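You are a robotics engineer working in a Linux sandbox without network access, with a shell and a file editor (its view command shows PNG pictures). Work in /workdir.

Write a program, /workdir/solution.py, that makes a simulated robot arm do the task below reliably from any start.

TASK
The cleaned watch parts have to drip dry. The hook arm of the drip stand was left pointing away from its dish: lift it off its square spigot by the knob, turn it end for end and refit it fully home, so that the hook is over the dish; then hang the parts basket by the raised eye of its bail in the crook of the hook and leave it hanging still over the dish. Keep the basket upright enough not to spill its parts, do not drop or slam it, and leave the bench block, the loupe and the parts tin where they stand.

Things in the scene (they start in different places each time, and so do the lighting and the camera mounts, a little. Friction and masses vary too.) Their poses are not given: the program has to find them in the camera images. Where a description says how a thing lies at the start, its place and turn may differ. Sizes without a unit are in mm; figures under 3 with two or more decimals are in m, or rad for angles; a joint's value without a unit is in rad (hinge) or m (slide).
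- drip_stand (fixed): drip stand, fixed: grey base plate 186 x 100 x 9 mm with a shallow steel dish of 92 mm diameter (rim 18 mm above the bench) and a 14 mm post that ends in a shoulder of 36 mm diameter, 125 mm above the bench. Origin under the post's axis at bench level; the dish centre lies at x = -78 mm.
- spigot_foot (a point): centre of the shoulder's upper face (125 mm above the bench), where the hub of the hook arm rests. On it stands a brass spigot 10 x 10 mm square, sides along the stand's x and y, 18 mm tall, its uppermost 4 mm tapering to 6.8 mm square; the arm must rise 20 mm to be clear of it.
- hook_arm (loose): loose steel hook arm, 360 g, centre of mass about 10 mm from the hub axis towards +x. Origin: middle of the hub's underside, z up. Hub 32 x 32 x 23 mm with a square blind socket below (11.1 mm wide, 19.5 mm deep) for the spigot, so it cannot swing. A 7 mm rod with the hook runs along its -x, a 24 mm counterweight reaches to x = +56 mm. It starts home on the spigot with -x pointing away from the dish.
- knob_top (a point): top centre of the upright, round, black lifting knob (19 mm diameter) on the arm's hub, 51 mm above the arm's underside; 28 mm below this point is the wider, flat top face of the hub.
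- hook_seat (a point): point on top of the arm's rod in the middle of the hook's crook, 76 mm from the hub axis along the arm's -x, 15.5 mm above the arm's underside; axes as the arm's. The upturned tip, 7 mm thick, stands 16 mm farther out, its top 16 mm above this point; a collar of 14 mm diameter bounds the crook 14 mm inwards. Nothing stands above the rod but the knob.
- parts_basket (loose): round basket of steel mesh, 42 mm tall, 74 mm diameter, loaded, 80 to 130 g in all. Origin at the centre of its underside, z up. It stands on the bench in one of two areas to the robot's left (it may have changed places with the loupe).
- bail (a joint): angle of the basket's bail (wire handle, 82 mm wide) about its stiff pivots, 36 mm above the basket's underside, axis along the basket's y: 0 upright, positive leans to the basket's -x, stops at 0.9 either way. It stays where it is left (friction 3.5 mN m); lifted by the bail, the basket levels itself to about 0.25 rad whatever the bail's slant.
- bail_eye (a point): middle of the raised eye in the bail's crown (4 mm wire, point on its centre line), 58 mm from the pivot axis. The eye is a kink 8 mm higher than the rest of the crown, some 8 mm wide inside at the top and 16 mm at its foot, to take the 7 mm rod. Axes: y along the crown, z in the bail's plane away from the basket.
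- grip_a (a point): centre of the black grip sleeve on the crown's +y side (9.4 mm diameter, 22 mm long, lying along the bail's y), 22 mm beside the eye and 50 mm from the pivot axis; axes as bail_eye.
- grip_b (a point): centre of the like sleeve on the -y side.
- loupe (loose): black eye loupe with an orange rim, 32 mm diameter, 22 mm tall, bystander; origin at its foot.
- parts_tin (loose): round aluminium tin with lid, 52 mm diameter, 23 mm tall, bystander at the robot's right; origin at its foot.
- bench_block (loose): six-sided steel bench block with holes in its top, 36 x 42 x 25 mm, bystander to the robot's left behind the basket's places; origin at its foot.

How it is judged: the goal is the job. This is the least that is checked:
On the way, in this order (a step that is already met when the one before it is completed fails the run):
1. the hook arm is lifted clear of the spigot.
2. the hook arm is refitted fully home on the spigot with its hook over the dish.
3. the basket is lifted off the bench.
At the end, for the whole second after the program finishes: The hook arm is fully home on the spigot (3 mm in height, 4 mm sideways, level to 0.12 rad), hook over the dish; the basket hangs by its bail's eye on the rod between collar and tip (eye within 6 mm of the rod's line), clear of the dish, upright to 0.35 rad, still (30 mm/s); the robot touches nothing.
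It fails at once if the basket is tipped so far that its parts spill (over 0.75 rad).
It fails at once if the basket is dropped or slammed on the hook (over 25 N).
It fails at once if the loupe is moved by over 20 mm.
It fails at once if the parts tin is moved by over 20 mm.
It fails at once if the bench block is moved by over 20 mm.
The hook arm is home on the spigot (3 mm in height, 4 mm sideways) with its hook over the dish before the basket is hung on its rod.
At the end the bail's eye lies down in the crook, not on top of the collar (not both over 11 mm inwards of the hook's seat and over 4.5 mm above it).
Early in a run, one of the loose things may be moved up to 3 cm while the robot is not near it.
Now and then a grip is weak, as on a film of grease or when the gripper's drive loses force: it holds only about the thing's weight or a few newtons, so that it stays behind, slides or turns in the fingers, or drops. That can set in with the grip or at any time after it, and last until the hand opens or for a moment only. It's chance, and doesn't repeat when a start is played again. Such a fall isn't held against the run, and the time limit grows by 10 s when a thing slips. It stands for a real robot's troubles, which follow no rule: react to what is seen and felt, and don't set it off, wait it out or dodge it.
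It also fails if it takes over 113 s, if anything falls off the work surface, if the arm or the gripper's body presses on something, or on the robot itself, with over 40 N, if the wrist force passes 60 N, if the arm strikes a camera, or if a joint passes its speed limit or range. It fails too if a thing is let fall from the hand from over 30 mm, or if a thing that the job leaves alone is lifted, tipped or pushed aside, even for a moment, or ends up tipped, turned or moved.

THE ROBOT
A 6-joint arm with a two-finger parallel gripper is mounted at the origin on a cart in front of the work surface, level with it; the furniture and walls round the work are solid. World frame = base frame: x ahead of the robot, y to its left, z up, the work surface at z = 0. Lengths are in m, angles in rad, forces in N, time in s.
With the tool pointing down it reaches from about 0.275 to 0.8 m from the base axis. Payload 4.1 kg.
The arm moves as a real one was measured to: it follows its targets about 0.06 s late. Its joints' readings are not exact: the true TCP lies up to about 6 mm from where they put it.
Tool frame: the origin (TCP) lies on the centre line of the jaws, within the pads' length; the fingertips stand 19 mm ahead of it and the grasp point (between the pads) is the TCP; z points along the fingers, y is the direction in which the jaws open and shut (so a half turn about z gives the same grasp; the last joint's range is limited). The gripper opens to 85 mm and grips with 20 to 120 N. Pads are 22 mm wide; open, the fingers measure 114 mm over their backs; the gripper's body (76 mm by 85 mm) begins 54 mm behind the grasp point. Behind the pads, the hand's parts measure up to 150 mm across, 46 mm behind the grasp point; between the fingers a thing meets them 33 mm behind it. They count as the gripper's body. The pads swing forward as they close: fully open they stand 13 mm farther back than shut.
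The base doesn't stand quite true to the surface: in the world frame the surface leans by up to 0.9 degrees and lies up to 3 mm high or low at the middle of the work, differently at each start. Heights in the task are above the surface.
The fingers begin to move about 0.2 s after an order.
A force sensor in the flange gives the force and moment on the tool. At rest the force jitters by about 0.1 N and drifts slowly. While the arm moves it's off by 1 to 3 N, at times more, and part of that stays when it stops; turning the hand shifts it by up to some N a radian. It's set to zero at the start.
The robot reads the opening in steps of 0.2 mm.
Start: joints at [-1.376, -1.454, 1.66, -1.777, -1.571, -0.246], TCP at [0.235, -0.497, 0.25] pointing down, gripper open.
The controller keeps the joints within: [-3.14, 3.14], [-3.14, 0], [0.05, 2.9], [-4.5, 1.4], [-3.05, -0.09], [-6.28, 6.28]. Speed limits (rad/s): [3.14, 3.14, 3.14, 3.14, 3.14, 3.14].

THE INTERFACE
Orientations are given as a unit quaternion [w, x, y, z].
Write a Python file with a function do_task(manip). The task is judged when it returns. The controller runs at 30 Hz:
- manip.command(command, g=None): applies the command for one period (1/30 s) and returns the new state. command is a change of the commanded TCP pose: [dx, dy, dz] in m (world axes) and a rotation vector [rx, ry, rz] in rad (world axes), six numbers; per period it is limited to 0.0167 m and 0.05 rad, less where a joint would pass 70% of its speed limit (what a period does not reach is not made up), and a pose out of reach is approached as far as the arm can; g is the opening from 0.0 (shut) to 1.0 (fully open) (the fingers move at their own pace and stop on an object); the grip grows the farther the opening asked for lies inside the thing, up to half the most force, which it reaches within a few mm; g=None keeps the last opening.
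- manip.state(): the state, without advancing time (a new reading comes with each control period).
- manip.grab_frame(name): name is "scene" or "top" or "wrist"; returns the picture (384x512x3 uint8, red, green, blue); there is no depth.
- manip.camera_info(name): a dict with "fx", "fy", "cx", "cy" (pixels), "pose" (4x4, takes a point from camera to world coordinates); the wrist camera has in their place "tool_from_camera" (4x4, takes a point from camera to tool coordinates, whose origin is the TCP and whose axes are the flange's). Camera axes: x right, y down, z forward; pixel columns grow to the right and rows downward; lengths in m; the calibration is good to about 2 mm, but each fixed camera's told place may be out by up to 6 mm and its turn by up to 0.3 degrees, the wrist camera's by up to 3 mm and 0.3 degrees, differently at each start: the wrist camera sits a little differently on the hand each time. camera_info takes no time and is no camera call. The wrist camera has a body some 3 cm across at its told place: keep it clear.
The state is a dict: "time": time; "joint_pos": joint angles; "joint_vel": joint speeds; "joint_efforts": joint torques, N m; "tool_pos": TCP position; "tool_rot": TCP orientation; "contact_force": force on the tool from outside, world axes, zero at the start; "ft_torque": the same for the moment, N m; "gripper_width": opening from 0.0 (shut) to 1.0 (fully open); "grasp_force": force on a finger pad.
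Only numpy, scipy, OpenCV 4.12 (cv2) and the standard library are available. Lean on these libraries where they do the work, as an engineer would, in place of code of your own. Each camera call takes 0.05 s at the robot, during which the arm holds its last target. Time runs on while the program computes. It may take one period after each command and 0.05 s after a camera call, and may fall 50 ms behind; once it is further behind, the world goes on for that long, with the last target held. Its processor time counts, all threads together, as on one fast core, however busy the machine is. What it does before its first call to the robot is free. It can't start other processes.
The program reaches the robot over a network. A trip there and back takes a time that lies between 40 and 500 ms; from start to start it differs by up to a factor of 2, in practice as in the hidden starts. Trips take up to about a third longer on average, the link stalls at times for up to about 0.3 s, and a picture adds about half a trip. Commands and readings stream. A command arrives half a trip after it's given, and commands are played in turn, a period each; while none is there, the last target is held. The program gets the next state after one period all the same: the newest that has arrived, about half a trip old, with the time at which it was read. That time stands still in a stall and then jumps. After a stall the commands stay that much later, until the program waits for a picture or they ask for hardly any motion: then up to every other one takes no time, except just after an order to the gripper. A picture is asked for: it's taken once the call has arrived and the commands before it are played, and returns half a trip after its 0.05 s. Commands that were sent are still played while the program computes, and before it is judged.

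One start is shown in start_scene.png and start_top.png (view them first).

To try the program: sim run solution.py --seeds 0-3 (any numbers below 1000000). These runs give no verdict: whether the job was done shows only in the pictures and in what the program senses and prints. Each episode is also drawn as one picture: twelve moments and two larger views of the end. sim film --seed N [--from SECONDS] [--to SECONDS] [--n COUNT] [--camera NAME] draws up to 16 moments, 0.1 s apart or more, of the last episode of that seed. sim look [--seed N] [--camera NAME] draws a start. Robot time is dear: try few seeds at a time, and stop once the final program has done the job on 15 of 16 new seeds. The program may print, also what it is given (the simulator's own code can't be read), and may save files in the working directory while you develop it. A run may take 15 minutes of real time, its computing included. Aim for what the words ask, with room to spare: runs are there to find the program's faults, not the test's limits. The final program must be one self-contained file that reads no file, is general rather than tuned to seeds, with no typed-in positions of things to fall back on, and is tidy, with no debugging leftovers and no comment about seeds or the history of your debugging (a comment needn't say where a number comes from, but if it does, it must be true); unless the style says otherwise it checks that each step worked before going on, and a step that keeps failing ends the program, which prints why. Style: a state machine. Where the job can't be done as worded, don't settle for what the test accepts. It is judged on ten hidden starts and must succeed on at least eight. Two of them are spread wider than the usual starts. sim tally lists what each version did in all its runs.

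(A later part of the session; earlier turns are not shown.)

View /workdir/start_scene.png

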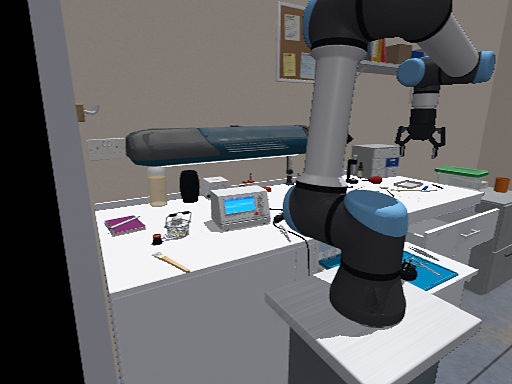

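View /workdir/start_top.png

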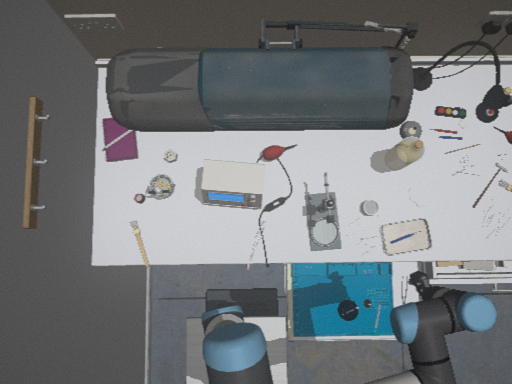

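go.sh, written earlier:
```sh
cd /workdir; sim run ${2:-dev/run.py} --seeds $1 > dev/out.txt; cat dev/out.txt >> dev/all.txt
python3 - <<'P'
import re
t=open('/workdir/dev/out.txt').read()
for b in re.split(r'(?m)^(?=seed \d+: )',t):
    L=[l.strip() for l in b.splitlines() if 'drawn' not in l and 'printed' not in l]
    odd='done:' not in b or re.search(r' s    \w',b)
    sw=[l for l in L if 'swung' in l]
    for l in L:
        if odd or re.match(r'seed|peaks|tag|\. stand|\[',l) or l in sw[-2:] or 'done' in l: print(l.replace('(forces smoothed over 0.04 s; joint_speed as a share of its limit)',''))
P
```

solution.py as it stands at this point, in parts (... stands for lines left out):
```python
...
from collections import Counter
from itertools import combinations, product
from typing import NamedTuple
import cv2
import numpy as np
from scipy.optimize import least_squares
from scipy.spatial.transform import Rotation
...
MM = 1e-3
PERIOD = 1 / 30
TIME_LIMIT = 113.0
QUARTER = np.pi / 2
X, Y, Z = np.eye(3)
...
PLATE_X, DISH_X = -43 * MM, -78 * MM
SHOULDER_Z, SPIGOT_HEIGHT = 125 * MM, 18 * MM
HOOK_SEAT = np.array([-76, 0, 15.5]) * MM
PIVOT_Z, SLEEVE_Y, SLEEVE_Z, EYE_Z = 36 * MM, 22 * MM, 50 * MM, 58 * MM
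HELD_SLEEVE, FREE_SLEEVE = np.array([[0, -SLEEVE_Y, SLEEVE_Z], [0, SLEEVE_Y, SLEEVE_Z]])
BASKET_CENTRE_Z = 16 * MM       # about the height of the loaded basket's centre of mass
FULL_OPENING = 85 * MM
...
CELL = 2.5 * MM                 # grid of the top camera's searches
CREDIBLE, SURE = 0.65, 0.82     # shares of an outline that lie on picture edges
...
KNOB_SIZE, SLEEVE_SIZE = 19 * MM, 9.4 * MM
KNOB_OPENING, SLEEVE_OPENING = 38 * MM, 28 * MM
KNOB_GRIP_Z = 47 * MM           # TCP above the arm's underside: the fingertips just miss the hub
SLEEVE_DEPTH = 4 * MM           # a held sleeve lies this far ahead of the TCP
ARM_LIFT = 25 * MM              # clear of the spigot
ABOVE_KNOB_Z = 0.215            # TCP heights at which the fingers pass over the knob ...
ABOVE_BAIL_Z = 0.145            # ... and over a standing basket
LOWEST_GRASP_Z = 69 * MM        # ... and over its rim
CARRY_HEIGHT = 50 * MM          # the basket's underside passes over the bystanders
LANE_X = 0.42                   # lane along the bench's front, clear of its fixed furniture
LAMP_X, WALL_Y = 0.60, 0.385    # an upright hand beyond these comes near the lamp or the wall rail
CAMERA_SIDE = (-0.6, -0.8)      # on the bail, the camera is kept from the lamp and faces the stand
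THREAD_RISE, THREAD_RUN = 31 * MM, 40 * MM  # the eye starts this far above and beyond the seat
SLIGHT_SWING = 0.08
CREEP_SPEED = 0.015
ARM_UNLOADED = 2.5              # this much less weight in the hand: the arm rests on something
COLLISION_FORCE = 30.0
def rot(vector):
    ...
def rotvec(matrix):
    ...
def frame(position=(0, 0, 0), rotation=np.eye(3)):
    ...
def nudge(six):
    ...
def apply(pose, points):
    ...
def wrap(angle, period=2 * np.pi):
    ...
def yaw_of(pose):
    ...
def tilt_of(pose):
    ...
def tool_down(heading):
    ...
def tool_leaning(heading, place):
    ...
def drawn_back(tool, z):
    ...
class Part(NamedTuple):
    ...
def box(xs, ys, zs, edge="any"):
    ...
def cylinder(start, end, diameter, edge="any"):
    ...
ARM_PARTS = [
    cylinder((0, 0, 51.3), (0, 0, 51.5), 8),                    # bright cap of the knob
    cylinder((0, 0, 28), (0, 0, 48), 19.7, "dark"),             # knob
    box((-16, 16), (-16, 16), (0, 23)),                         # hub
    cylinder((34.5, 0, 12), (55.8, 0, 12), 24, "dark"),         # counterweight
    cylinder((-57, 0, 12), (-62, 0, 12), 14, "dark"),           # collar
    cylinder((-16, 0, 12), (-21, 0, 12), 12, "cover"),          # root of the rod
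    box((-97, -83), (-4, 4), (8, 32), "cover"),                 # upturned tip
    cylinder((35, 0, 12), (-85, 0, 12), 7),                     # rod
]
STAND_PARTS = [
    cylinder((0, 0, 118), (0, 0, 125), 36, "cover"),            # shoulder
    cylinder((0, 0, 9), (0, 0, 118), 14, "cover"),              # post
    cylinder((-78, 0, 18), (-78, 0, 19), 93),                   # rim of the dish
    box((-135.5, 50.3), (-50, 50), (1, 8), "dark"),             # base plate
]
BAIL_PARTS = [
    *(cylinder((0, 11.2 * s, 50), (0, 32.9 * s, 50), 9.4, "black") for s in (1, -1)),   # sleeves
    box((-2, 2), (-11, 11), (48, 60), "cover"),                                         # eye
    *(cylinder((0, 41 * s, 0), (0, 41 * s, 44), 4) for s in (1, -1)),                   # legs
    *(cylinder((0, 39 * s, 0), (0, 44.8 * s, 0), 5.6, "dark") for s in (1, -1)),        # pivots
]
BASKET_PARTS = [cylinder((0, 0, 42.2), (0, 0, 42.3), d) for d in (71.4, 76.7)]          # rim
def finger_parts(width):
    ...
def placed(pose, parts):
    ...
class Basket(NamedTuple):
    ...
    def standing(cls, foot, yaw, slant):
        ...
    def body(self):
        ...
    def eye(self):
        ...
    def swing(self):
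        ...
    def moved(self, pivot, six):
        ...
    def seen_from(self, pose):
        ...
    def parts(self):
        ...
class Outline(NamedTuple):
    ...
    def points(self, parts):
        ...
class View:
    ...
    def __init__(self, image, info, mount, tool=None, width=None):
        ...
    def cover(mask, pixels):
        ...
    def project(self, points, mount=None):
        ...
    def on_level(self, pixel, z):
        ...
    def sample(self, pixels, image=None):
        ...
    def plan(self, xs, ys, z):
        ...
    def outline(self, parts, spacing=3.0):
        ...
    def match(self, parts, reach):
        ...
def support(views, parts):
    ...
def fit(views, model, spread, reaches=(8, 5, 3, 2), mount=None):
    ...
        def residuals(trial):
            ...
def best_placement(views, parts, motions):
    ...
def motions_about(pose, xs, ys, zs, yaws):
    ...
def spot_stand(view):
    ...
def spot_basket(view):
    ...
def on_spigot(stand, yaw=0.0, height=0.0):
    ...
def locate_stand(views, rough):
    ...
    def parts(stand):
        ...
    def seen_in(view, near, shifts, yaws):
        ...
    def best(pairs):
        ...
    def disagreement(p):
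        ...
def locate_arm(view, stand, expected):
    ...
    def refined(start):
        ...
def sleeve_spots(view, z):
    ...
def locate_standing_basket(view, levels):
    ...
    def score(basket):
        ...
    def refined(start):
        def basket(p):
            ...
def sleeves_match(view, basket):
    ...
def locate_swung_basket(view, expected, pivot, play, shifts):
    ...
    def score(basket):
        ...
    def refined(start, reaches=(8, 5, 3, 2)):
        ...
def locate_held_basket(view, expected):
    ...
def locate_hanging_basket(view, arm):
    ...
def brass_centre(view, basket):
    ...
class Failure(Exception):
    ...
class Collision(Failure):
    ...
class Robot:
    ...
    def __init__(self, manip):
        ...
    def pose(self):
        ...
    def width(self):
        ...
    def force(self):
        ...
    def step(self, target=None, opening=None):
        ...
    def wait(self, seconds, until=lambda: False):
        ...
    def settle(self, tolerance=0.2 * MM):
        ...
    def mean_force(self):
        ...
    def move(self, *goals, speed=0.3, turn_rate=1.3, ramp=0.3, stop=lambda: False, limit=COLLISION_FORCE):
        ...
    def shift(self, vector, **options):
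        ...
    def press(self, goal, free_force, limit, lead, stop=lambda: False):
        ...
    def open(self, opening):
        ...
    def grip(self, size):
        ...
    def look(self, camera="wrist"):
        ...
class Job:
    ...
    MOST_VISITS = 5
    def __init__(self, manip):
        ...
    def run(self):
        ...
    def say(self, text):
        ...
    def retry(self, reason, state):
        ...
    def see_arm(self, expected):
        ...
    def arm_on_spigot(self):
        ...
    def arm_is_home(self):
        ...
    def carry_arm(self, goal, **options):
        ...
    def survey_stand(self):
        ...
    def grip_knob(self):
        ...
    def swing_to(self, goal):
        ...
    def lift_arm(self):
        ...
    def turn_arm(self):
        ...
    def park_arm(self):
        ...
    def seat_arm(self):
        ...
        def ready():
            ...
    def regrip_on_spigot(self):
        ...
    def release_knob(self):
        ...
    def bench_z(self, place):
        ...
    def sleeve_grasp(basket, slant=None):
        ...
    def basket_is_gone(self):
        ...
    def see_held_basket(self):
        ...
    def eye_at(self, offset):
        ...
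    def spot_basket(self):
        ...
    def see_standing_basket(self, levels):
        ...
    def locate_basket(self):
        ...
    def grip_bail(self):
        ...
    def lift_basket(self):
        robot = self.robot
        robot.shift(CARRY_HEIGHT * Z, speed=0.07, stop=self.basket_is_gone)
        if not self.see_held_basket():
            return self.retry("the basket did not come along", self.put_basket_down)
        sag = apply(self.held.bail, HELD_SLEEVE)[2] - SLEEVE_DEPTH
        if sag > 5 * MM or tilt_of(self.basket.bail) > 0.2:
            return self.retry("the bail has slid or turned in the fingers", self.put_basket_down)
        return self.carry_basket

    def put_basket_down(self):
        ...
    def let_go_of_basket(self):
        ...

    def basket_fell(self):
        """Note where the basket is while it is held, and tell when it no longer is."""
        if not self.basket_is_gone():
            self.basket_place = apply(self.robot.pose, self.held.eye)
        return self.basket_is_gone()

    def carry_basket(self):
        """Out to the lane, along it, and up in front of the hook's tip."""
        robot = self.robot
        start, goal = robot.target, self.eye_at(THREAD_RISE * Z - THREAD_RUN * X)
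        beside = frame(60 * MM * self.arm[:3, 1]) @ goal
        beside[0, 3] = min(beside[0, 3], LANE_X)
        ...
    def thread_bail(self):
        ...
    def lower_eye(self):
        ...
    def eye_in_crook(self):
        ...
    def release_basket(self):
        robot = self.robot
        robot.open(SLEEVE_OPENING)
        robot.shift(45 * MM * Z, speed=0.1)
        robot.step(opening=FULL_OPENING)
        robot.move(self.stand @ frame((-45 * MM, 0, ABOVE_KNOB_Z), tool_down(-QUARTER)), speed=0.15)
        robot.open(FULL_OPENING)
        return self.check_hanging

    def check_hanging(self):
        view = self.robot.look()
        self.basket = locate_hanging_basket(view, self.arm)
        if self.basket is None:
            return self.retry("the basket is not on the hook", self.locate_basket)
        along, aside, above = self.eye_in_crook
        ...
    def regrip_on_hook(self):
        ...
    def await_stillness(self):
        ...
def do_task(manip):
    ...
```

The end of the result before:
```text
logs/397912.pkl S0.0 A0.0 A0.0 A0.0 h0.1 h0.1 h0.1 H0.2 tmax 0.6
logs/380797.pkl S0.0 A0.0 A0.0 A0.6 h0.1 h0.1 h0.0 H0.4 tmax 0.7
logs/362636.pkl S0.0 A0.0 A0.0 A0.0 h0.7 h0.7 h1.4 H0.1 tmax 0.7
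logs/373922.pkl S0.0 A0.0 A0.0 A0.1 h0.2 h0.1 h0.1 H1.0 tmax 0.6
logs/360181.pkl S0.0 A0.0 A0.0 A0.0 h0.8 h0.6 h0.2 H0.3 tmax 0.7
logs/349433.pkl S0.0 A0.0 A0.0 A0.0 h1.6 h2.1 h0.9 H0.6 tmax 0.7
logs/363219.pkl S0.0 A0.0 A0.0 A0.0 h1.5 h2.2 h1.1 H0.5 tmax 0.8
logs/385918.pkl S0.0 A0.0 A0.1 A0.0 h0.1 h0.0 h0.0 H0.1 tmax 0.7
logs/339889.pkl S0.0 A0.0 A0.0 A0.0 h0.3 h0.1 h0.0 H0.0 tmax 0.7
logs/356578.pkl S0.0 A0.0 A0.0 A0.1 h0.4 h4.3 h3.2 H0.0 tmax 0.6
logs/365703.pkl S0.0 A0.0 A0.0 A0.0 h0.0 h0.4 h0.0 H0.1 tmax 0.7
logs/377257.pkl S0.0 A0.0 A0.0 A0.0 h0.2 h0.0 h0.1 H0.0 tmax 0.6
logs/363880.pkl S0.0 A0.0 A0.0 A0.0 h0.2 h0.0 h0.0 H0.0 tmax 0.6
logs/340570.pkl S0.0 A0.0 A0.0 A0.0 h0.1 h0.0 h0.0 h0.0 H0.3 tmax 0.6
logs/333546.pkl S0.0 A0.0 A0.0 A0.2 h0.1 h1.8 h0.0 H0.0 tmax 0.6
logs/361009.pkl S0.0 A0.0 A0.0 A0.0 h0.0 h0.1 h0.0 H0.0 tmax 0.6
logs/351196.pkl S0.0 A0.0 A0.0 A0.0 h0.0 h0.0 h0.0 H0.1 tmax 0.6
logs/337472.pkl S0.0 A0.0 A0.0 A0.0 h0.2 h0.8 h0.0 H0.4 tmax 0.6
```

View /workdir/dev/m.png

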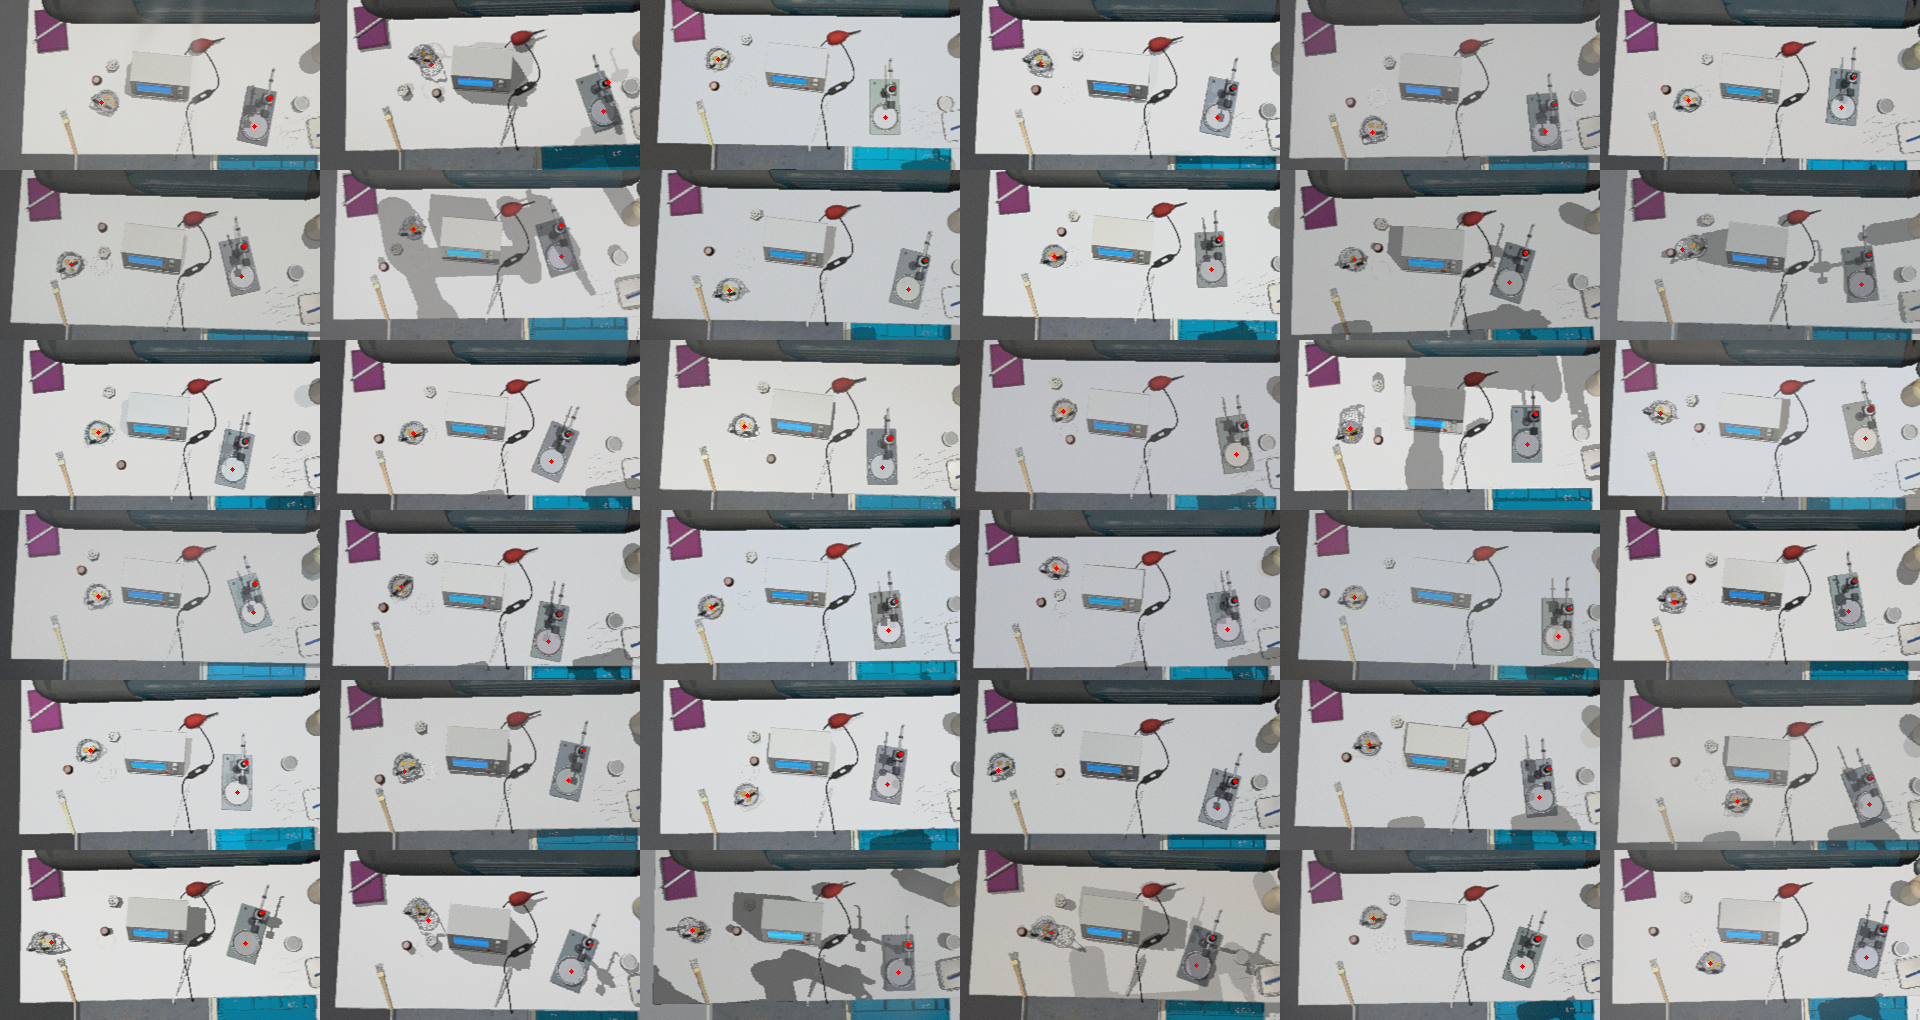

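```bash
cd /workdir/dev; cat > y_alarm.py <<'E'

# false alarms only: nothing is loosened or dropped
_once=set()
def once(k):
    if k in _once: return False
    _once.add(k); return True
def patch(name):
    def deco(f):
        old=getattr(Job,name)
        def new(self): return f(self,old)
        new.__name__=name; setattr(Job,name,new)
    return deco
E
cat run.py y_alarm.py - > runA.py <<'E'
@patch('turn_arm')
def _(self,old):
    if once('t'):
        self.carry_arm(on_spigot(self.stand,-1.1,ARM_LIFT)); return self.retry('FALSE ALARM',self.park_arm)
    return old(self)
@patch('check_hanging')
def _(self,old):
    n=old(self)
    return self.retry('FALSE ALARM',self.regrip_on_hook) if once('h') else n
E
cat run.py y_alarm.py - > runB.py <<'E'
@patch('lift_arm')
def _(self,old):
    n=old(self)
    return self.retry('FALSE ALARM',self.park_arm) if once('l') else n
@patch('carry_basket')
def _(self,old):
    if once('c'):
        t=self.robot.target
        self.robot.move(frame((LANE_X,*t[1:3,3]),t[:3,:3]),frame((LANE_X,-0.16,t[2,3]),t[:3,:3]),speed=.2,stop=self.basket_fell)
        self.basket_place[2]=self.bench_z(self.basket_place)
        return self.retry('FALSE ALARM',self.put_basket_down)
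    return old(self)
E
sh go.sh 307 dev/runA.py; sh go.sh 300 dev/runB.py
```

```text
seed 307: ran (80.99 s, 3.17 s of it while the program computed)
peaks : {'wrist_N': 10.89, 'joint_speed': 0.43}
tag 395086
0.0 s  survey_stand
. stand [1, 2, 3] [ 596.6 -265.3   -4.5] [ 13.3  14.1 299.6] rough [2.4 3.9] -0.04 cam [-0.4 -2.5 -0. ] sup 0.96 seat [ 526.2 -289.2  136.9]
7.3 s  grip_knob
. arm [4] [ 0.2 -0.4 -0.2] yaw -3.139 up [-0.006 -0.005] sup 0.94
10.7 s  lift_arm
. arm [5] [ 0.1 -0.3 24.6] yaw -3.139 up [-0.006 -0.005] sup 0.93
12.6 s  turn_arm
. arm [6] [-0.2  0.2 24.7] yaw -1.099 up [-0.001 -0.002] sup 0.93
15.2 s    FALSE ALARM
15.2 s  park_arm
15.2 s  seat_arm
. arm [7] [-0.2  0.2 24.2] yaw -1.572 up [ 0.002 -0.002] sup 0.92
. arm [8] [ 0.   0.1 -0.1] yaw -1.571 up [ 0.    -0.002] sup 0.90
22.1 s  release_knob
. arm [9] [-0.   0.3 -0.2] yaw -1.573 up [-0.003 -0.004] sup 0.92
24.2 s    the arm is not home with its hook over the dish
24.2 s  grip_knob
. arm [10] [ 0.   0.2 -0.1] yaw -1.571 up [ 0.    -0.005] sup 0.90
26.9 s  lift_arm
. arm [11] [-0.1  0.3 24.5] yaw -1.571 up [ 0.001 -0.006] sup 0.92
28.8 s  turn_arm
. arm [12] [-0.1  0.2 24.6] yaw 0.001 up [0. 0.] sup 0.92
31.4 s  seat_arm
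. arm [13] [-0.  -0.1 -0.2] yaw -0.001 up [0.    0.004] sup 0.89
36.4 s  release_knob
. arm [14] [-0.1  0.4 -0.4] yaw -0.000 up [-0.001  0.   ] sup 0.97
38.4 s  spot_basket
38.4 s  locate_basket
. standing_basket [16] eye [576.1 171.4  86.8] yaw -3.023 up [-0.49 -0.07] slant -0.52 z0 0.4 sup 0.98
. standing_basket [17] eye [576.6 172.   86.3] yaw -3.024 up [-0.49 -0.07] slant -0.52 z0 -0.1 sup 0.96
43.6 s  grip_bail
47.4 s  lift_basket
. swung_basket [18] eye [605.  174.9 143.5] yaw -3.017 up [-0.   -0.01] slant -0.01 z0 49.5 sup 0.97
49.1 s  carry_basket
. swung_basket [19] eye [ 488.1 -300.8  167.2] yaw -2.837 up [ 0. -0.] slant -0.01 z0 73.2 sup 0.93
54.1 s  thread_bail
55.5 s  lower_eye
. swung_basket [20] eye [ 526.4 -289.1  167.3] yaw -2.845 up [-0. -0.] slant -0.01 z0 73.3 sup 0.91
60.3 s  release_basket
62.6 s  check_hanging
. swung_basket [21] eye [ 525.  -288.8  137.4] yaw -2.849 up [ 0.   -0.01] slant -0.01 z0 43.4 sup 0.93
. arm [21] [ 0.2  1.1 -0.2] yaw -0.001 up [-0.006  0.   ] sup 0.89
63.4 s    FALSE ALARM
63.4 s  regrip_on_hook
67.1 s  lower_eye
. swung_basket [22] eye [ 525.  -289.   166.7] yaw -2.840 up [ 0.   -0.02] slant -0.02 z0 72.7 sup 0.94
72.0 s  release_basket
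74.3 s  check_hanging
. swung_basket [23] eye [ 525.3 -288.   137.6] yaw -2.849 up [ 0.   -0.01] slant -0.00 z0 43.6 sup 0.92
. arm [23] [0.1 1.  0.2] yaw -0.001 up [-0.008 -0.001] sup 0.90
75.0 s  await_stillness
[271.7 179.9][271.8 179.9][271.8 179.9][271.8 179.9][271.8 179.9]  79.4 s  done: the basket hangs still on the hook, over the dish
1 run
seed 300: ran (73.76 s, 4.77 s of it while the program computed)
peaks : {'wrist_N': 13.66, 'joint_speed': 0.46}
tag 347030
0.0 s  survey_stand
. stand [1, 2, 3] [ 491.1 -318.4   -1.7] [   4.4   -0.4 -194.7] rough [-3.8 -1.6] 0.02 cam [ 1.8 -0.5 -0. ] sup 0.93 seat [ 416.4 -304.3  138.8]
6.4 s  grip_knob
. arm [4] [ 0.3 -0.3 -0. ] yaw -3.139 up [-0.006 -0.003] sup 0.94
9.4 s  lift_arm
. arm [5] [ 0.2 -0.2 24.6] yaw -3.139 up [-0.006 -0.004] sup 0.94
11.2 s    FALSE ALARM
11.2 s  park_arm
11.2 s  seat_arm
. arm [6] [ 0.4 -0.3 -0. ] yaw -3.139 up [-0.006 -0.004] sup 0.93
15.7 s  release_knob
. arm [7] [ 0.  -0.4 -0. ] yaw -3.140 up [-0.003 -0.   ] sup 0.97
17.7 s    the arm is not home with its hook over the dish
17.7 s  grip_knob
. arm [8] [ 0.2 -0.5  0. ] yaw -3.139 up [-0.006 -0.002] sup 0.94
20.2 s  lift_arm
. arm [9] [ 0.  -0.4 24.5] yaw -3.139 up [-0.005 -0.003] sup 0.92
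21.9 s  turn_arm
. arm [10] [-0.2 -0.  24.6] yaw 0.002 up [0.002 0.003] sup 0.91
25.7 s  seat_arm
. arm [11] [-0.  -0.2 -0. ] yaw 0.001 up [0.002 0.005] sup 0.91
30.2 s  release_knob
. arm [12] [-0.3  0.1 -0.3] yaw 0.002 up [0.001 0.003] sup 0.93
32.2 s  spot_basket
32.2 s  locate_basket
. standing_basket [14] eye [466.3 207.2  91.2] yaw 2.707 up [-0.3   0.14] slant -0.34 z0 0.4 sup 0.90
. standing_basket [15] eye [466.8 207.3  90.6] yaw 2.708 up [-0.3   0.14] slant -0.34 z0 -0.1 sup 0.92
37.1 s  grip_bail
40.6 s  lift_basket
. swung_basket [16] eye [484.2 199.  143.1] yaw 2.708 up [ 0. -0.] slant -0.00 z0 49.1 sup 0.89
42.1 s  carry_basket
45.1 s    FALSE ALARM
45.1 s  put_basket_down
46.8 s  let_go_of_basket
48.5 s  locate_basket
. standing_basket [17] eye [ 410.7 -179.2   92.9] yaw 2.706 up [-0. -0.] slant -0.01 z0 -1.1 sup 0.91
. standing_basket [18] eye [ 410.5 -179.5   92.8] yaw 2.705 up [-0. -0.] slant -0.00 z0 -1.2 sup 0.92
51.9 s  grip_bail
55.6 s  lift_basket
. swung_basket [19] eye [ 410.3 -179.6  141.9] yaw 2.707 up [-0. -0.] slant -0.00 z0 47.9 sup 0.88
57.2 s  carry_basket
. swung_basket [20] eye [ 377.2 -296.5  169. ] yaw 2.946 up [-0. -0.] slant -0.00 z0 75.0 sup 0.88
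59.6 s  thread_bail
61.0 s  lower_eye
. swung_basket [21] eye [ 416.2 -304.2  169.5] yaw 2.950 up [-0. -0.] slant -0.00 z0 75.5 sup 0.88
65.5 s  release_basket
67.7 s  check_hanging
. swung_basket [22] eye [ 415.6 -304.   140.2] yaw 2.951 up [-0.01 -0.01] slant -0.01 z0 46.2 sup 0.92
. arm [22] [-0.2  0.4  0.5] yaw 0.001 up [ 0.001 -0.   ] sup 0.85
68.3 s  await_stillness
[270.8 183.6][270.9 183.6][270.8 183.6][270.7 183.5][270.7 183.6]  72.2 s  done: the basket hangs still on the hook, over the dish
1 run
```

```bash
cd /workdir; sed -n 1,60p solution.py; sed -n '/^# -* the robot/,$p' solution.py; awk 'length>110' solution.py; python3 -m pyflakes solution.py
```

```text
"""Turn the drip stand's hook arm end for end, then hang the parts basket on its hook.

The top camera tells roughly where the stand and the basket are. Their exact poses come from
fitting outline models to the edges in wrist pictures. A state machine (class Job) does the
work, checks each step by sight or by force, and goes back a few states when a thing slips.
"""
from collections import Counter
from itertools import combinations, product
from typing import NamedTuple

import cv2
import numpy as np
from scipy.optimize import least_squares
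from scipy.spatial.transform import Rotation

cv2.setNumThreads(1)

MM = 1e-3
PERIOD = 1 / 30
TIME_LIMIT = 113.0
QUARTER = np.pi / 2
X, Y, Z = np.eye(3)

# Sizes of the things, each in its own frame.
PLATE_X, DISH_X = -43 * MM, -78 * MM
SHOULDER_Z, SPIGOT_HEIGHT = 125 * MM, 18 * MM
HOOK_SEAT = np.array([-76, 0, 15.5]) * MM
PIVOT_Z, SLEEVE_Y, SLEEVE_Z, EYE_Z = 36 * MM, 22 * MM, 50 * MM, 58 * MM
HELD_SLEEVE, FREE_SLEEVE = np.array([[0, -SLEEVE_Y, SLEEVE_Z], [0, SLEEVE_Y, SLEEVE_Z]])
BASKET_CENTRE_Z = 16 * MM       # about the height of the loaded basket's centre of mass
FULL_OPENING = 85 * MM

# Vision.
CELL = 2.5 * MM                 # grid of the top camera's searches
CREDIBLE, SURE = 0.65, 0.82     # shares of an outline that lie on picture edges

# Handling.
KNOB_SIZE, SLEEVE_SIZE = 19 * MM, 9.4 * MM
KNOB_OPENING, SLEEVE_OPENING = 38 * MM, 28 * MM
KNOB_GRIP_Z = 47 * MM           # TCP above the arm's underside: the fingertips just miss the hub
SLEEVE_DEPTH = 4 * MM           # a held sleeve lies this far ahead of the TCP
ARM_LIFT = 25 * MM              # clear of the spigot
ABOVE_KNOB_Z = 0.215            # TCP heights at which the fingers pass over the knob ...
ABOVE_BAIL_Z = 0.145            # ... and over a standing basket
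LOWEST_GRASP_Z = 69 * MM        # ... and over its rim
CARRY_HEIGHT = 50 * MM          # the basket's underside passes over the bystanders
LANE_X = 0.42                   # lane along the bench's front, clear of its fixed furniture
LAMP_X, WALL_Y = 0.60, 0.385    # an upright hand beyond these comes near the lamp or the wall rail
CAMERA_SIDE = (-0.6, -0.8)      # on the bail, the camera is kept from the lamp and faces the stand
THREAD_RISE, THREAD_RUN = 31 * MM, 40 * MM  # the eye starts this far above and beyond the seat
SLIGHT_SWING = 0.08
CREEP_SPEED = 0.015
ARM_UNLOADED = 2.5              # this much less weight in the hand: the arm rests on something
COLLISION_FORCE = 30.0


# ---------------------------------------------------------------- geometry

def rot(vector):
    return Rotation.from_rotvec(vector).as_matrix()
# ---------------------------------------------------------------- the robot

class Failure(Exception):
    """The job cannot go on."""


class Collision(Failure):
    """A move met with a large force and was taken back."""


class Robot:
    """Smooth, guarded motion and pictures on top of the streamed interface."""

    def __init__(self, manip):
        self.manip = manip
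        self.state = manip.state()
        self.target = self.pose
        self.mount = np.array(manip.camera_info("wrist")["tool_from_camera"])

    @property
    def pose(self):
        rotation = Rotation.from_quat(np.roll(self.state["tool_rot"], -1))
        return frame(self.state["tool_pos"], rotation.as_matrix())

    @property
    def width(self):
        return self.state["gripper_width"] * FULL_OPENING

    @property
    def force(self):
        return np.array(self.state["contact_force"])

    def step(self, target=None, opening=None):
        target = self.target if target is None else target
        change = np.r_[target[:3, 3] - self.target[:3, 3], rotvec(target[:3, :3] @ self.target[:3, :3].T)]
        self.state = self.manip.command(change, None if opening is None else opening / FULL_OPENING)
        self.target = target

    def wait(self, seconds, until=lambda: False):
        for _ in range(round(seconds / PERIOD)):
            self.step()
            if until():
                break

    def settle(self, tolerance=0.2 * MM):
        """Wait until the readings, which come late, show the arm at rest on its target."""
        self.wait(1.2, lambda: np.allclose(self.pose[:, 3], self.target[:, 3], atol=tolerance)
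                  and np.abs(self.state["joint_vel"]).max() < 0.01)

    def mean_force(self):
        readings = []
        for _ in range(6):
            self.step()
            readings.append(self.force)
        return np.mean(readings, axis=0)

    def move(self, *goals, speed=0.3, turn_rate=1.3, ramp=0.3, stop=lambda: False, limit=COLLISION_FORCE):
        """Pass smoothly through the goal poses. Returns False if stop() cut the move short."""
        strides = []
        for start, goal in zip((self.target,) + goals, goals):
            shift, turn = goal[:3, 3] - start[:3, 3], rotvec(goal[:3, :3] @ start[:3, :3].T)
            count = int(max(np.linalg.norm(shift) / speed, np.linalg.norm(turn) / turn_rate) / PERIOD) + 1
            strides += [np.r_[shift, turn] / count] * count
        window = np.hanning(round(ramp / PERIOD) + 2)[1:-1]
        recent = np.zeros((len(window), 6))
        before, complete = self.force, True
        while strides or recent[:-1].any():
            recent = np.vstack([strides.pop(0) if strides else np.zeros(6), recent[:-1]])
            stride = window @ recent / window.sum()
            self.step(frame(self.target[:3, 3] + stride[:3], rot(stride[3:]) @ self.target[:3, :3]))
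            if np.linalg.norm(self.force - before) > limit:
                self.move(self.pose, ramp=0.1, limit=np.inf)
                raise Collision("the hand ran into something")
            if complete and stop():
                strides, complete = [], False
        return complete

    def shift(self, vector, **options):
        return self.move(frame(vector) @ self.target, **options)

    def press(self, goal, free_force, limit, lead, stop=lambda: False):
        """Creep to the goal position, or until the force against the motion exceeds free_force by
        limit. The target stays within lead of the readings, however late they are."""
        start, length = self.target, np.linalg.norm(goal - self.target[:3, 3]) + 1e-9
        direction, gone = (goal - start[:3, 3]) / length, 0.0
        for _ in range(round((1 + 1.5 * length / lead) / PERIOD)):
            reached = (self.pose[:3, 3] - start[:3, 3]) @ direction
            if (free_force - self.force) @ direction > limit or stop():
                self.step(frame(reached * direction) @ start)
                break
            if reached > length - 0.2 * MM:
                break
            gone = max(gone, min(gone + CREEP_SPEED * PERIOD, reached + lead, length))
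            self.step(frame(gone * direction) @ start)

    def open(self, opening):
        self.step(opening=opening)
        self.wait(2.0, lambda: abs(self.width - opening) < 1.5 * MM)

    def grip(self, size):
        """Close on a thing of the given size and tell whether the pads hold it firmly."""
        self.step(opening=max(size - 10 * MM, 0))
        self.wait(2.0, lambda: self.state["grasp_force"] > 40)
        self.wait(0.1)
        return -4 * MM < self.width - size < 2 * MM and self.state["grasp_force"] > 20

    def look(self, camera="wrist"):
        """The picture is taken once the commands sent are played, so the tool is on its target."""
        info = self.manip.camera_info(camera)
        if camera != "wrist":
            return View(self.manip.grab_frame(camera), info, np.array(info["pose"]))
        self.wait(0.2)
        image = self.manip.grab_frame(camera)
        self.settle(1 * MM)
        return View(image, info, self.mount, self.pose, self.width)


# ---------------------------------------------------------------- the state machine

class Job:
    """Each state is a method that acts, checks the result and returns the next state."""

    MOST_VISITS = 5

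    def __init__(self, manip):
        self.robot = Robot(manip)
        self.stand = self.arm = self.basket = None  # as last seen
        self.arm_goal = 0.0                         # yaw on the spigot that the arm is taken to
        self.held = None                            # the basket in the tool frame
        self.basket_place = None                    # where to look for the basket

    def run(self):
        state, visits = self.survey_stand, Counter()
        try:
            while state:
                visits[state.__name__] += 1
                if visits[state.__name__] > self.MOST_VISITS:
                    raise Failure(f"no success in {self.MOST_VISITS} tries")
                self.say(state.__name__)
                state = state()
            self.say("done: the basket hangs still on the hook, over the dish")
        except Failure as failure:
            self.say(f"giving up in {state.__name__}: {failure}")

    def say(self, text):
        print(f"{self.robot.state['time']:6.1f} s  {text}")

    def retry(self, reason, state):
        self.say(f"  {reason}")
        return state

    # ------------------------------------------------------------ the hook arm

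    def see_arm(self, expected):
        """Update the arm's pose and return it relative to its goal on the spigot."""
        for _ in range(2):
            self.arm = locate_arm(self.robot.look(), self.stand, expected)
            if self.arm is not None:
                return self.arm_on_spigot
        raise Failure("the hook arm is no longer to be seen on or over the spigot")

    @property
    def arm_on_spigot(self):
        return np.linalg.inv(on_spigot(self.stand)) @ self.arm

    def arm_is_home(self):
        seen = self.arm_on_spigot
        return np.linalg.norm(seen[:3, 3]) < 2.5 * MM and tilt_of(seen) < 0.08

    def carry_arm(self, goal, **options):
        """Move the hand so that the arm in it comes to the goal pose, then look at the arm."""
        in_hand = np.linalg.inv(self.robot.pose) @ self.arm
        self.robot.move(goal @ np.linalg.inv(in_hand), **options)
        return self.see_arm(self.robot.target @ in_hand)

    def survey_stand(self):
        """Pictures over half a turn of the hand give the stand's pose and calibrate the camera."""
        robot, views = self.robot, []
        rough = spot_stand(robot.look("top"))
        parked = robot.target
        for quarters in (1, 2, 3):
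            robot.move(rough @ frame((-20 * MM, 0, ABOVE_KNOB_Z), tool_down(-quarters * QUARTER)))
            views.append(robot.look())
        stand, mount, score = locate_stand(views, rough)
        if score < CREDIBLE:
            robot.move(views[1].tool, views[0].tool, parked)
            return self.retry("the stand was not recognised", self.survey_stand)
        self.stand, self.arm, robot.mount = stand, on_spigot(stand, np.pi), mount
        return self.grip_knob

    def grip_knob(self):
        """The jaws close along the rod, and the camera will swing round on the robot's side."""
        robot = self.robot
        quarters = round(-yaw_of(self.arm_on_spigot) / QUARTER) % 4
        heading = -QUARTER * (1 + (quarters if quarters < 3 else 0))
        grasp = frame(apply(self.arm, KNOB_GRIP_Z * Z), self.stand[:3, :3] @ tool_down(heading))
        robot.step(opening=KNOB_OPENING)
        robot.move(*self.swing_to(frame(40 * MM * Z) @ grasp))
        robot.move(grasp, speed=0.08)
        if not robot.grip(KNOB_SIZE):
            return self.retry("no firm hold of the knob", self.release_knob)
        self.see_arm(self.arm)
        return self.lift_arm

    def swing_to(self, goal):
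        """Waypoints to goal that keep the camera on the robot's side while the hand turns."""
        start = self.robot.target
        headings = [np.arctan2(pose[1, 0], pose[0, 0]) % (2 * np.pi) for pose in (start, goal)]
        return frame((start[:3, 3] + goal[:3, 3]) / 2, tool_down(np.mean(headings))), goal

    def lift_arm(self):
        rise = ARM_LIFT - self.arm_on_spigot[2, 3]
        seen = self.carry_arm(frame(rise * self.stand[:3, 2]) @ self.arm, speed=0.03)
        if seen[2, 3] < ARM_LIFT - 2.5 * MM:
            return self.retry("the arm slipped while being lifted", self.park_arm)
        return self.turn_arm

    def turn_arm(self):
        robot = self.robot
        loaded = robot.mean_force()
        in_hand = np.linalg.inv(robot.pose) @ self.arm
        yaw = wrap(yaw_of(self.arm_on_spigot) + QUARTER / 2) - QUARTER / 2
        self.arm_goal = 0.0
        path = [on_spigot(self.stand, share * yaw, ARM_LIFT) @ np.linalg.inv(in_hand)
                for share in (0.75, 0.5, 0.25, 0)]
        try:
            robot.move(*path, ramp=0.4, stop=lambda: robot.force[2] - loaded[2] > ARM_UNLOADED)
        except Collision:
            self.say("  the arm jammed on the spigot")
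        seen = self.see_arm(robot.target @ in_hand)
        if seen[2, 3] < SPIGOT_HEIGHT + 2 * MM:
            return self.retry("the arm slipped while being turned", self.park_arm)
        if abs(yaw_of(seen)) > 0.3:
            return self.retry("the arm is not yet round", self.turn_arm)
        return self.seat_arm

    def park_arm(self):
        """After a slip, the arm goes down on the spigot the nearest way, to be gripped anew."""
        self.arm_goal = QUARTER * round(yaw_of(self.arm_on_spigot) / QUARTER)
        return self.seat_arm

    def seat_arm(self):
        """Line the socket up by sight, lower until the weight is taken, then press it home."""
        def ready():
            seen = self.arm_on_spigot
            centred = np.linalg.norm(seen[:2, 3]) < 0.8 * MM
            return seen[2, 3] < SPIGOT_HEIGHT - 6 * MM or centred and abs(wrap(yaw_of(seen) - self.arm_goal)) < 0.04

        robot, up = self.robot, self.stand[:3, 2]
        for _ in range(2):
            if not ready():
                self.carry_arm(on_spigot(self.stand, self.arm_goal, self.arm_on_spigot[2, 3]), turn_rate=0.6)
        height = self.arm_on_spigot[2, 3]
        if not ready() and height < SPIGOT_HEIGHT + 1 * MM:
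            return self.retry("the arm rests on the spigot's tip and does not follow", self.regrip_on_spigot)
        in_hand = np.linalg.inv(robot.pose) @ self.arm
        free, home = robot.mean_force(), robot.target[:3, 3] - height * up
        if height > 2 * MM:
            robot.press(home + 1.5 * MM * up, free, ARM_UNLOADED, lead=2.5 * MM)
        robot.press(home - 2 * MM * up, free, 6.0, lead=1.2 * MM)
        height = self.see_arm(robot.target @ in_hand)[2, 3]
        if height < 4 * MM:
            return self.release_knob
        self.carry_arm(frame((ARM_LIFT - height) * up) @ self.arm, speed=0.03)
        return self.retry("the socket caught on the spigot", self.seat_arm)

    def regrip_on_spigot(self):
        """Take a new hold with the jaws so near the knob that the arm cannot topple."""
        robot = self.robot
        robot.open(KNOB_SIZE + 8 * MM)
        robot.shift((self.arm[2, 3] + KNOB_GRIP_Z - robot.target[2, 3]) * Z, speed=0.03)
        robot.grip(KNOB_SIZE)
        self.see_arm(self.arm)
        return self.lift_arm

    def release_knob(self):
        robot = self.robot
        robot.open(KNOB_OPENING)
        robot.step(opening=60 * MM)
        robot.move(drawn_back(robot.target, self.stand[2, 3] + ABOVE_KNOB_Z), speed=0.12)
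        seen = self.see_arm(self.arm)
        if not self.arm_is_home() or abs(yaw_of(seen)) > 0.2:
            return self.retry("the arm is not home with its hook over the dish", self.grip_knob)
        return self.spot_basket

    # ------------------------------------------------------------ the basket

    def bench_z(self, place):
        normal, origin = self.stand[:3, 2], self.stand[:3, 3]
        return origin[2] - normal[:2] @ (place[:2] - origin[:2]) / normal[2]

    @staticmethod
    def sleeve_grasp(basket, slant=None):
        """Tool pose on the -y sleeve, the eye towards the camera, with the bail as it is or at slant."""
        bail = basket.bail @ frame(rotation=rot((0 if slant is None else basket.slant - slant) * Y))
        rotation = tool_leaning(yaw_of(bail) + QUARTER, bail[:3, 3])
        return frame(apply(bail, HELD_SLEEVE), rotation) @ frame(-SLEEVE_DEPTH * Z)

    def basket_is_gone(self):
        return self.robot.width < 1 * MM

    def see_held_basket(self):
        """Update the basket's pose in the hand and tell whether it is there."""
        view = self.robot.look()
        expected = Basket(view.tool @ self.held.bail, self.held.slant)
        seen = None if self.basket_is_gone() else locate_held_basket(view, expected)
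        if seen:
            self.basket, self.held = seen, seen.seen_from(view.tool)
        return seen is not None

    def eye_at(self, offset):
        """Tool pose that has the eye at offset from the hook's seat, the bail across the rod, and
        the basket plumb under the eye so that it will not swing when let go. A bail that has
        turned in the fingers is left so until the rod can hold it."""
        plumb = apply(np.linalg.inv(self.held.bail) @ self.held.body, BASKET_CENTRE_Z * Z) - EYE_Z * Z
        swing = self.basket.swing if abs(self.basket.swing) > SLIGHT_SWING else 0.0
        bail = rot((yaw_of(self.arm) + np.pi) * Z) @ rot(np.arctan2(plumb[0], -plumb[2]) * Y) @ rot(swing * X)
        rotation = bail @ self.held.bail[:3, :3].T
        return frame(apply(self.arm, HOOK_SEAT + offset) - rotation @ self.held.eye, rotation)

    def spot_basket(self):
        self.basket_place = spot_basket(self.robot.look("top"))
        return self.locate_basket

    def see_standing_basket(self, levels):
        """Update the basket's pose, its bail's y pointing to the side the camera is to be on."""
        seen = locate_standing_basket(self.robot.look(), levels)
        if seen:
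            if seen.bail[:2, 1] @ CAMERA_SIDE < 0:
                seen = Basket(seen.bail @ frame(rotation=rot(np.pi * Z)), -seen.slant)
            self.basket, self.basket_place = seen, seen.body[:3, 3]
        return seen is not None

    def locate_basket(self):
        """One picture from high up, a second from just above the grasp."""
        robot, place = self.robot, self.basket_place
        bench = self.bench_z(place)
        robot.step(opening=FULL_OPENING)
        for heading in (-2.6, -3.5, -1.7):
            aim = frame((*place[:2], bench + PIVOT_Z), tool_leaning(heading, place))
            robot.move(*self.swing_to(drawn_back(aim, bench + ABOVE_KNOB_Z)))
            if self.see_standing_basket(bench + np.array([0, 8, -8, 16]) * MM):
                break
        else:
            robot.move(*self.swing_to(self.stand @ frame((DISH_X, -0.1, ABOVE_KNOB_Z), tool_down(-np.pi))))
            return self.retry("no upright basket is to be seen there", self.spot_basket)
        along, aside, _ = self.eye_in_crook
        if along > -70 * MM and -75 * MM < aside < 30 * MM:
            raise Failure("the basket stands under the hook, where the hand cannot reach it")
        above = drawn_back(self.sleeve_grasp(self.basket), self.basket_place[2] + ABOVE_BAIL_Z)
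        robot.step(opening=60 * MM)
        robot.move(*self.swing_to(above))
        if not self.see_standing_basket([self.basket_place[2]]):
            self.say("  going by the first picture of the basket alone")
        return self.grip_bail

    def grip_bail(self):
        """Stand the bail upright with the sleeve loose between the pads, then grip it."""
        robot, basket = self.robot, self.basket
        slants = np.linspace(basket.slant, 0, 6)
        # The pads start deep and rise faster than the sleeve, lest they pin it and drag the basket.
        room = self.sleeve_grasp(basket)[2, 3] - basket.body[2, 3] - LOWEST_GRASP_Z
        depths = np.linspace(min(12 * MM * abs(basket.slant), room), 0, 6)
        path = [frame(-depth * Z) @ self.sleeve_grasp(basket, slant) for slant, depth in zip(slants, depths)]
        robot.step(opening=SLEEVE_OPENING)
        robot.move(path[0], speed=0.08)
        robot.open(SLEEVE_SIZE + 4 * MM)
        robot.move(*path[1:], speed=0.04)
        self.held = Basket(basket.body @ frame(PIVOT_Z * Z), 0.0).seen_from(robot.target)
        if not robot.grip(SLEEVE_SIZE):
            return self.retry("no firm hold of the sleeve", self.let_go_of_basket)
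        return self.lift_basket

    def lift_basket(self):
        robot = self.robot
        robot.shift(CARRY_HEIGHT * Z, speed=0.07, stop=self.basket_is_gone)
        if not self.see_held_basket():
            return self.retry("the basket did not come along", self.put_basket_down)
        sag = apply(self.held.bail, HELD_SLEEVE)[2] - SLEEVE_DEPTH
        if sag > 5 * MM or tilt_of(self.basket.bail) > 0.2:
            return self.retry("the bail has slid or turned in the fingers", self.put_basket_down)
        return self.carry_basket

    def put_basket_down(self):
        robot = self.robot
        if not self.basket_is_gone():
            sleeve = apply(robot.target @ self.held.bail, HELD_SLEEVE)
            robot.shift((self.basket_place[2] + PIVOT_Z + SLEEVE_Z - sleeve[2]) * Z, speed=0.04, ramp=0.5)
        return self.let_go_of_basket

    def let_go_of_basket(self):
        robot = self.robot
        robot.open(SLEEVE_OPENING)
        robot.move(drawn_back(robot.target, self.stand[2, 3] + ABOVE_KNOB_Z), speed=0.2)
        return self.locate_basket

    def basket_fell(self):
        """Note where the basket is while it is held, and tell when it no longer is."""
        if not self.basket_is_gone():
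            self.basket_place = apply(self.robot.pose, self.held.eye)
        return self.basket_is_gone()

    def carry_basket(self):
        """Out to the lane, along it, and up in front of the hook's tip."""
        robot = self.robot
        start, goal = robot.target, self.eye_at(THREAD_RISE * Z - THREAD_RUN * X)
        beside = frame(60 * MM * self.arm[:3, 1]) @ goal
        beside[0, 3] = min(beside[0, 3], LANE_X)
        out = frame((LANE_X, *start[1:3, 3]), start[:3, :3])
        along = frame((LANE_X, min(beside[1, 3] + 0.1, start[1, 3]), start[2, 3]), goal[:3, :3])
        robot.move(out, along, beside, goal, speed=0.2, turn_rate=0.8, ramp=0.4, stop=self.basket_fell)
        if self.see_held_basket() or self.see_held_basket():
            return self.thread_bail
        if self.basket_is_gone():
            return self.retry("the basket slipped from the fingers", self.let_go_of_basket)
        raise Failure("the basket in the hand was not recognised")

    def thread_bail(self):
        """Pass the bail over the hook's tip until the eye is above the crook."""
        self.robot.move(self.eye_at(THREAD_RISE * Z - 32 * MM * X), self.eye_at(THREAD_RISE * Z),
                        speed=0.06, stop=self.basket_fell)
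        return self.lower_eye

    def lower_eye(self):
        """Lower the eye until the rod is felt to carry the basket."""
        robot = self.robot
        self.see_held_basket()
        if self.basket_is_gone():
            return self.retry("the basket slipped from the fingers at the hook", self.release_basket)
        robot.move(self.eye_at(24 * MM * Z), speed=0.04, turn_rate=0.4)
        robot.settle()
        free = robot.mean_force()
        robot.press(self.eye_at(0.5 * MM * Z)[:3, 3], free, 1.6, lead=4 * MM, stop=self.basket_is_gone)
        for _ in range(7):
            robot.settle()
            if robot.mean_force()[2] - free[2] > 0.5 or self.basket_is_gone():
                break
            robot.shift(-0.7 * MM * Z, ramp=0.15)
        else:
            if self.see_held_basket() and self.eye_in_crook[2] > 4 * MM:
                return self.retry("the eye did not meet the rod", self.lower_eye)
        if abs(self.basket.swing) > SLIGHT_SWING and not self.basket_is_gone():
            eye = apply(robot.target, self.held.eye)
            levelling = frame(eye, rot(-self.basket.swing * self.basket.bail[:3, 0])) @ frame(-eye)
            robot.move(levelling @ robot.target, turn_rate=0.3)
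        return self.release_basket

    @property
    def eye_in_crook(self):
        return apply(np.linalg.inv(self.arm), self.basket.eye) - HOOK_SEAT

    def release_basket(self):
        robot = self.robot
        robot.open(SLEEVE_OPENING)
        robot.shift(45 * MM * Z, speed=0.1)
        robot.step(opening=FULL_OPENING)
        robot.move(self.stand @ frame((-45 * MM, 0, ABOVE_KNOB_Z), tool_down(-QUARTER)), speed=0.15)
        robot.open(FULL_OPENING)
        return self.check_hanging

    def check_hanging(self):
        view = self.robot.look()
        self.basket = locate_hanging_basket(view, self.arm)
        if self.basket is None:
            return self.retry("the basket is not on the hook", self.locate_basket)
        along, aside, above = self.eye_in_crook
        if abs(along) > 13 * MM or abs(aside) > 4 * MM or above > 5.5 * MM or tilt_of(self.basket.body) > 0.3:
            return self.retry("the basket does not hang properly in the crook", self.regrip_on_hook)
        self.arm = locate_arm(view, self.stand, self.arm)
        if self.arm is None or not self.arm_is_home():
            raise Failure("the hook arm is no longer home")
        return self.await_stillness

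    def regrip_on_hook(self):
        robot = self.robot
        grasp = self.sleeve_grasp(self.basket)
        robot.step(opening=SLEEVE_OPENING)
        robot.move(frame(55 * MM * Z) @ grasp, grasp, speed=0.08)
        self.held = self.basket.seen_from(grasp)
        if not robot.grip(SLEEVE_SIZE):
            return self.retry("no firm hold of the sleeve", self.release_basket)
        robot.shift((THREAD_RISE - self.eye_in_crook[2]) * Z, speed=0.04)
        return self.lower_eye

    def await_stillness(self):
        centres = []
        while self.robot.state["time"] < TIME_LIMIT - 4:
            centres.append(brass_centre(self.robot.look(), self.basket))
            if len(centres) >= 5 and np.ptp(centres[-5:], axis=0).max() < 2.5:
                return None
            self.robot.wait(0.1 * (len(centres) % 3))  # uneven pauses cannot keep step with a swing
        raise Failure("the basket hangs on the hook, but time ran out before it was seen to be still")


def do_task(manip):
    Job(manip).run()
    singles = [seen_in(view, rough, np.arange(-30, 31, 2.5) * MM, np.linspace(-0.16, 0.16, 9)) for view in views]
        starts = [basket.moved(FREE_SLEEVE, np.r_[0, 0, 0, turn * axis]) for turn in np.linspace(-0.2, 0.2, 29)]
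            return seen[2, 3] < SPIGOT_HEIGHT - 6 * MM or centred and abs(wrap(yaw_of(seen) - self.arm_goal)) < 0.04
```

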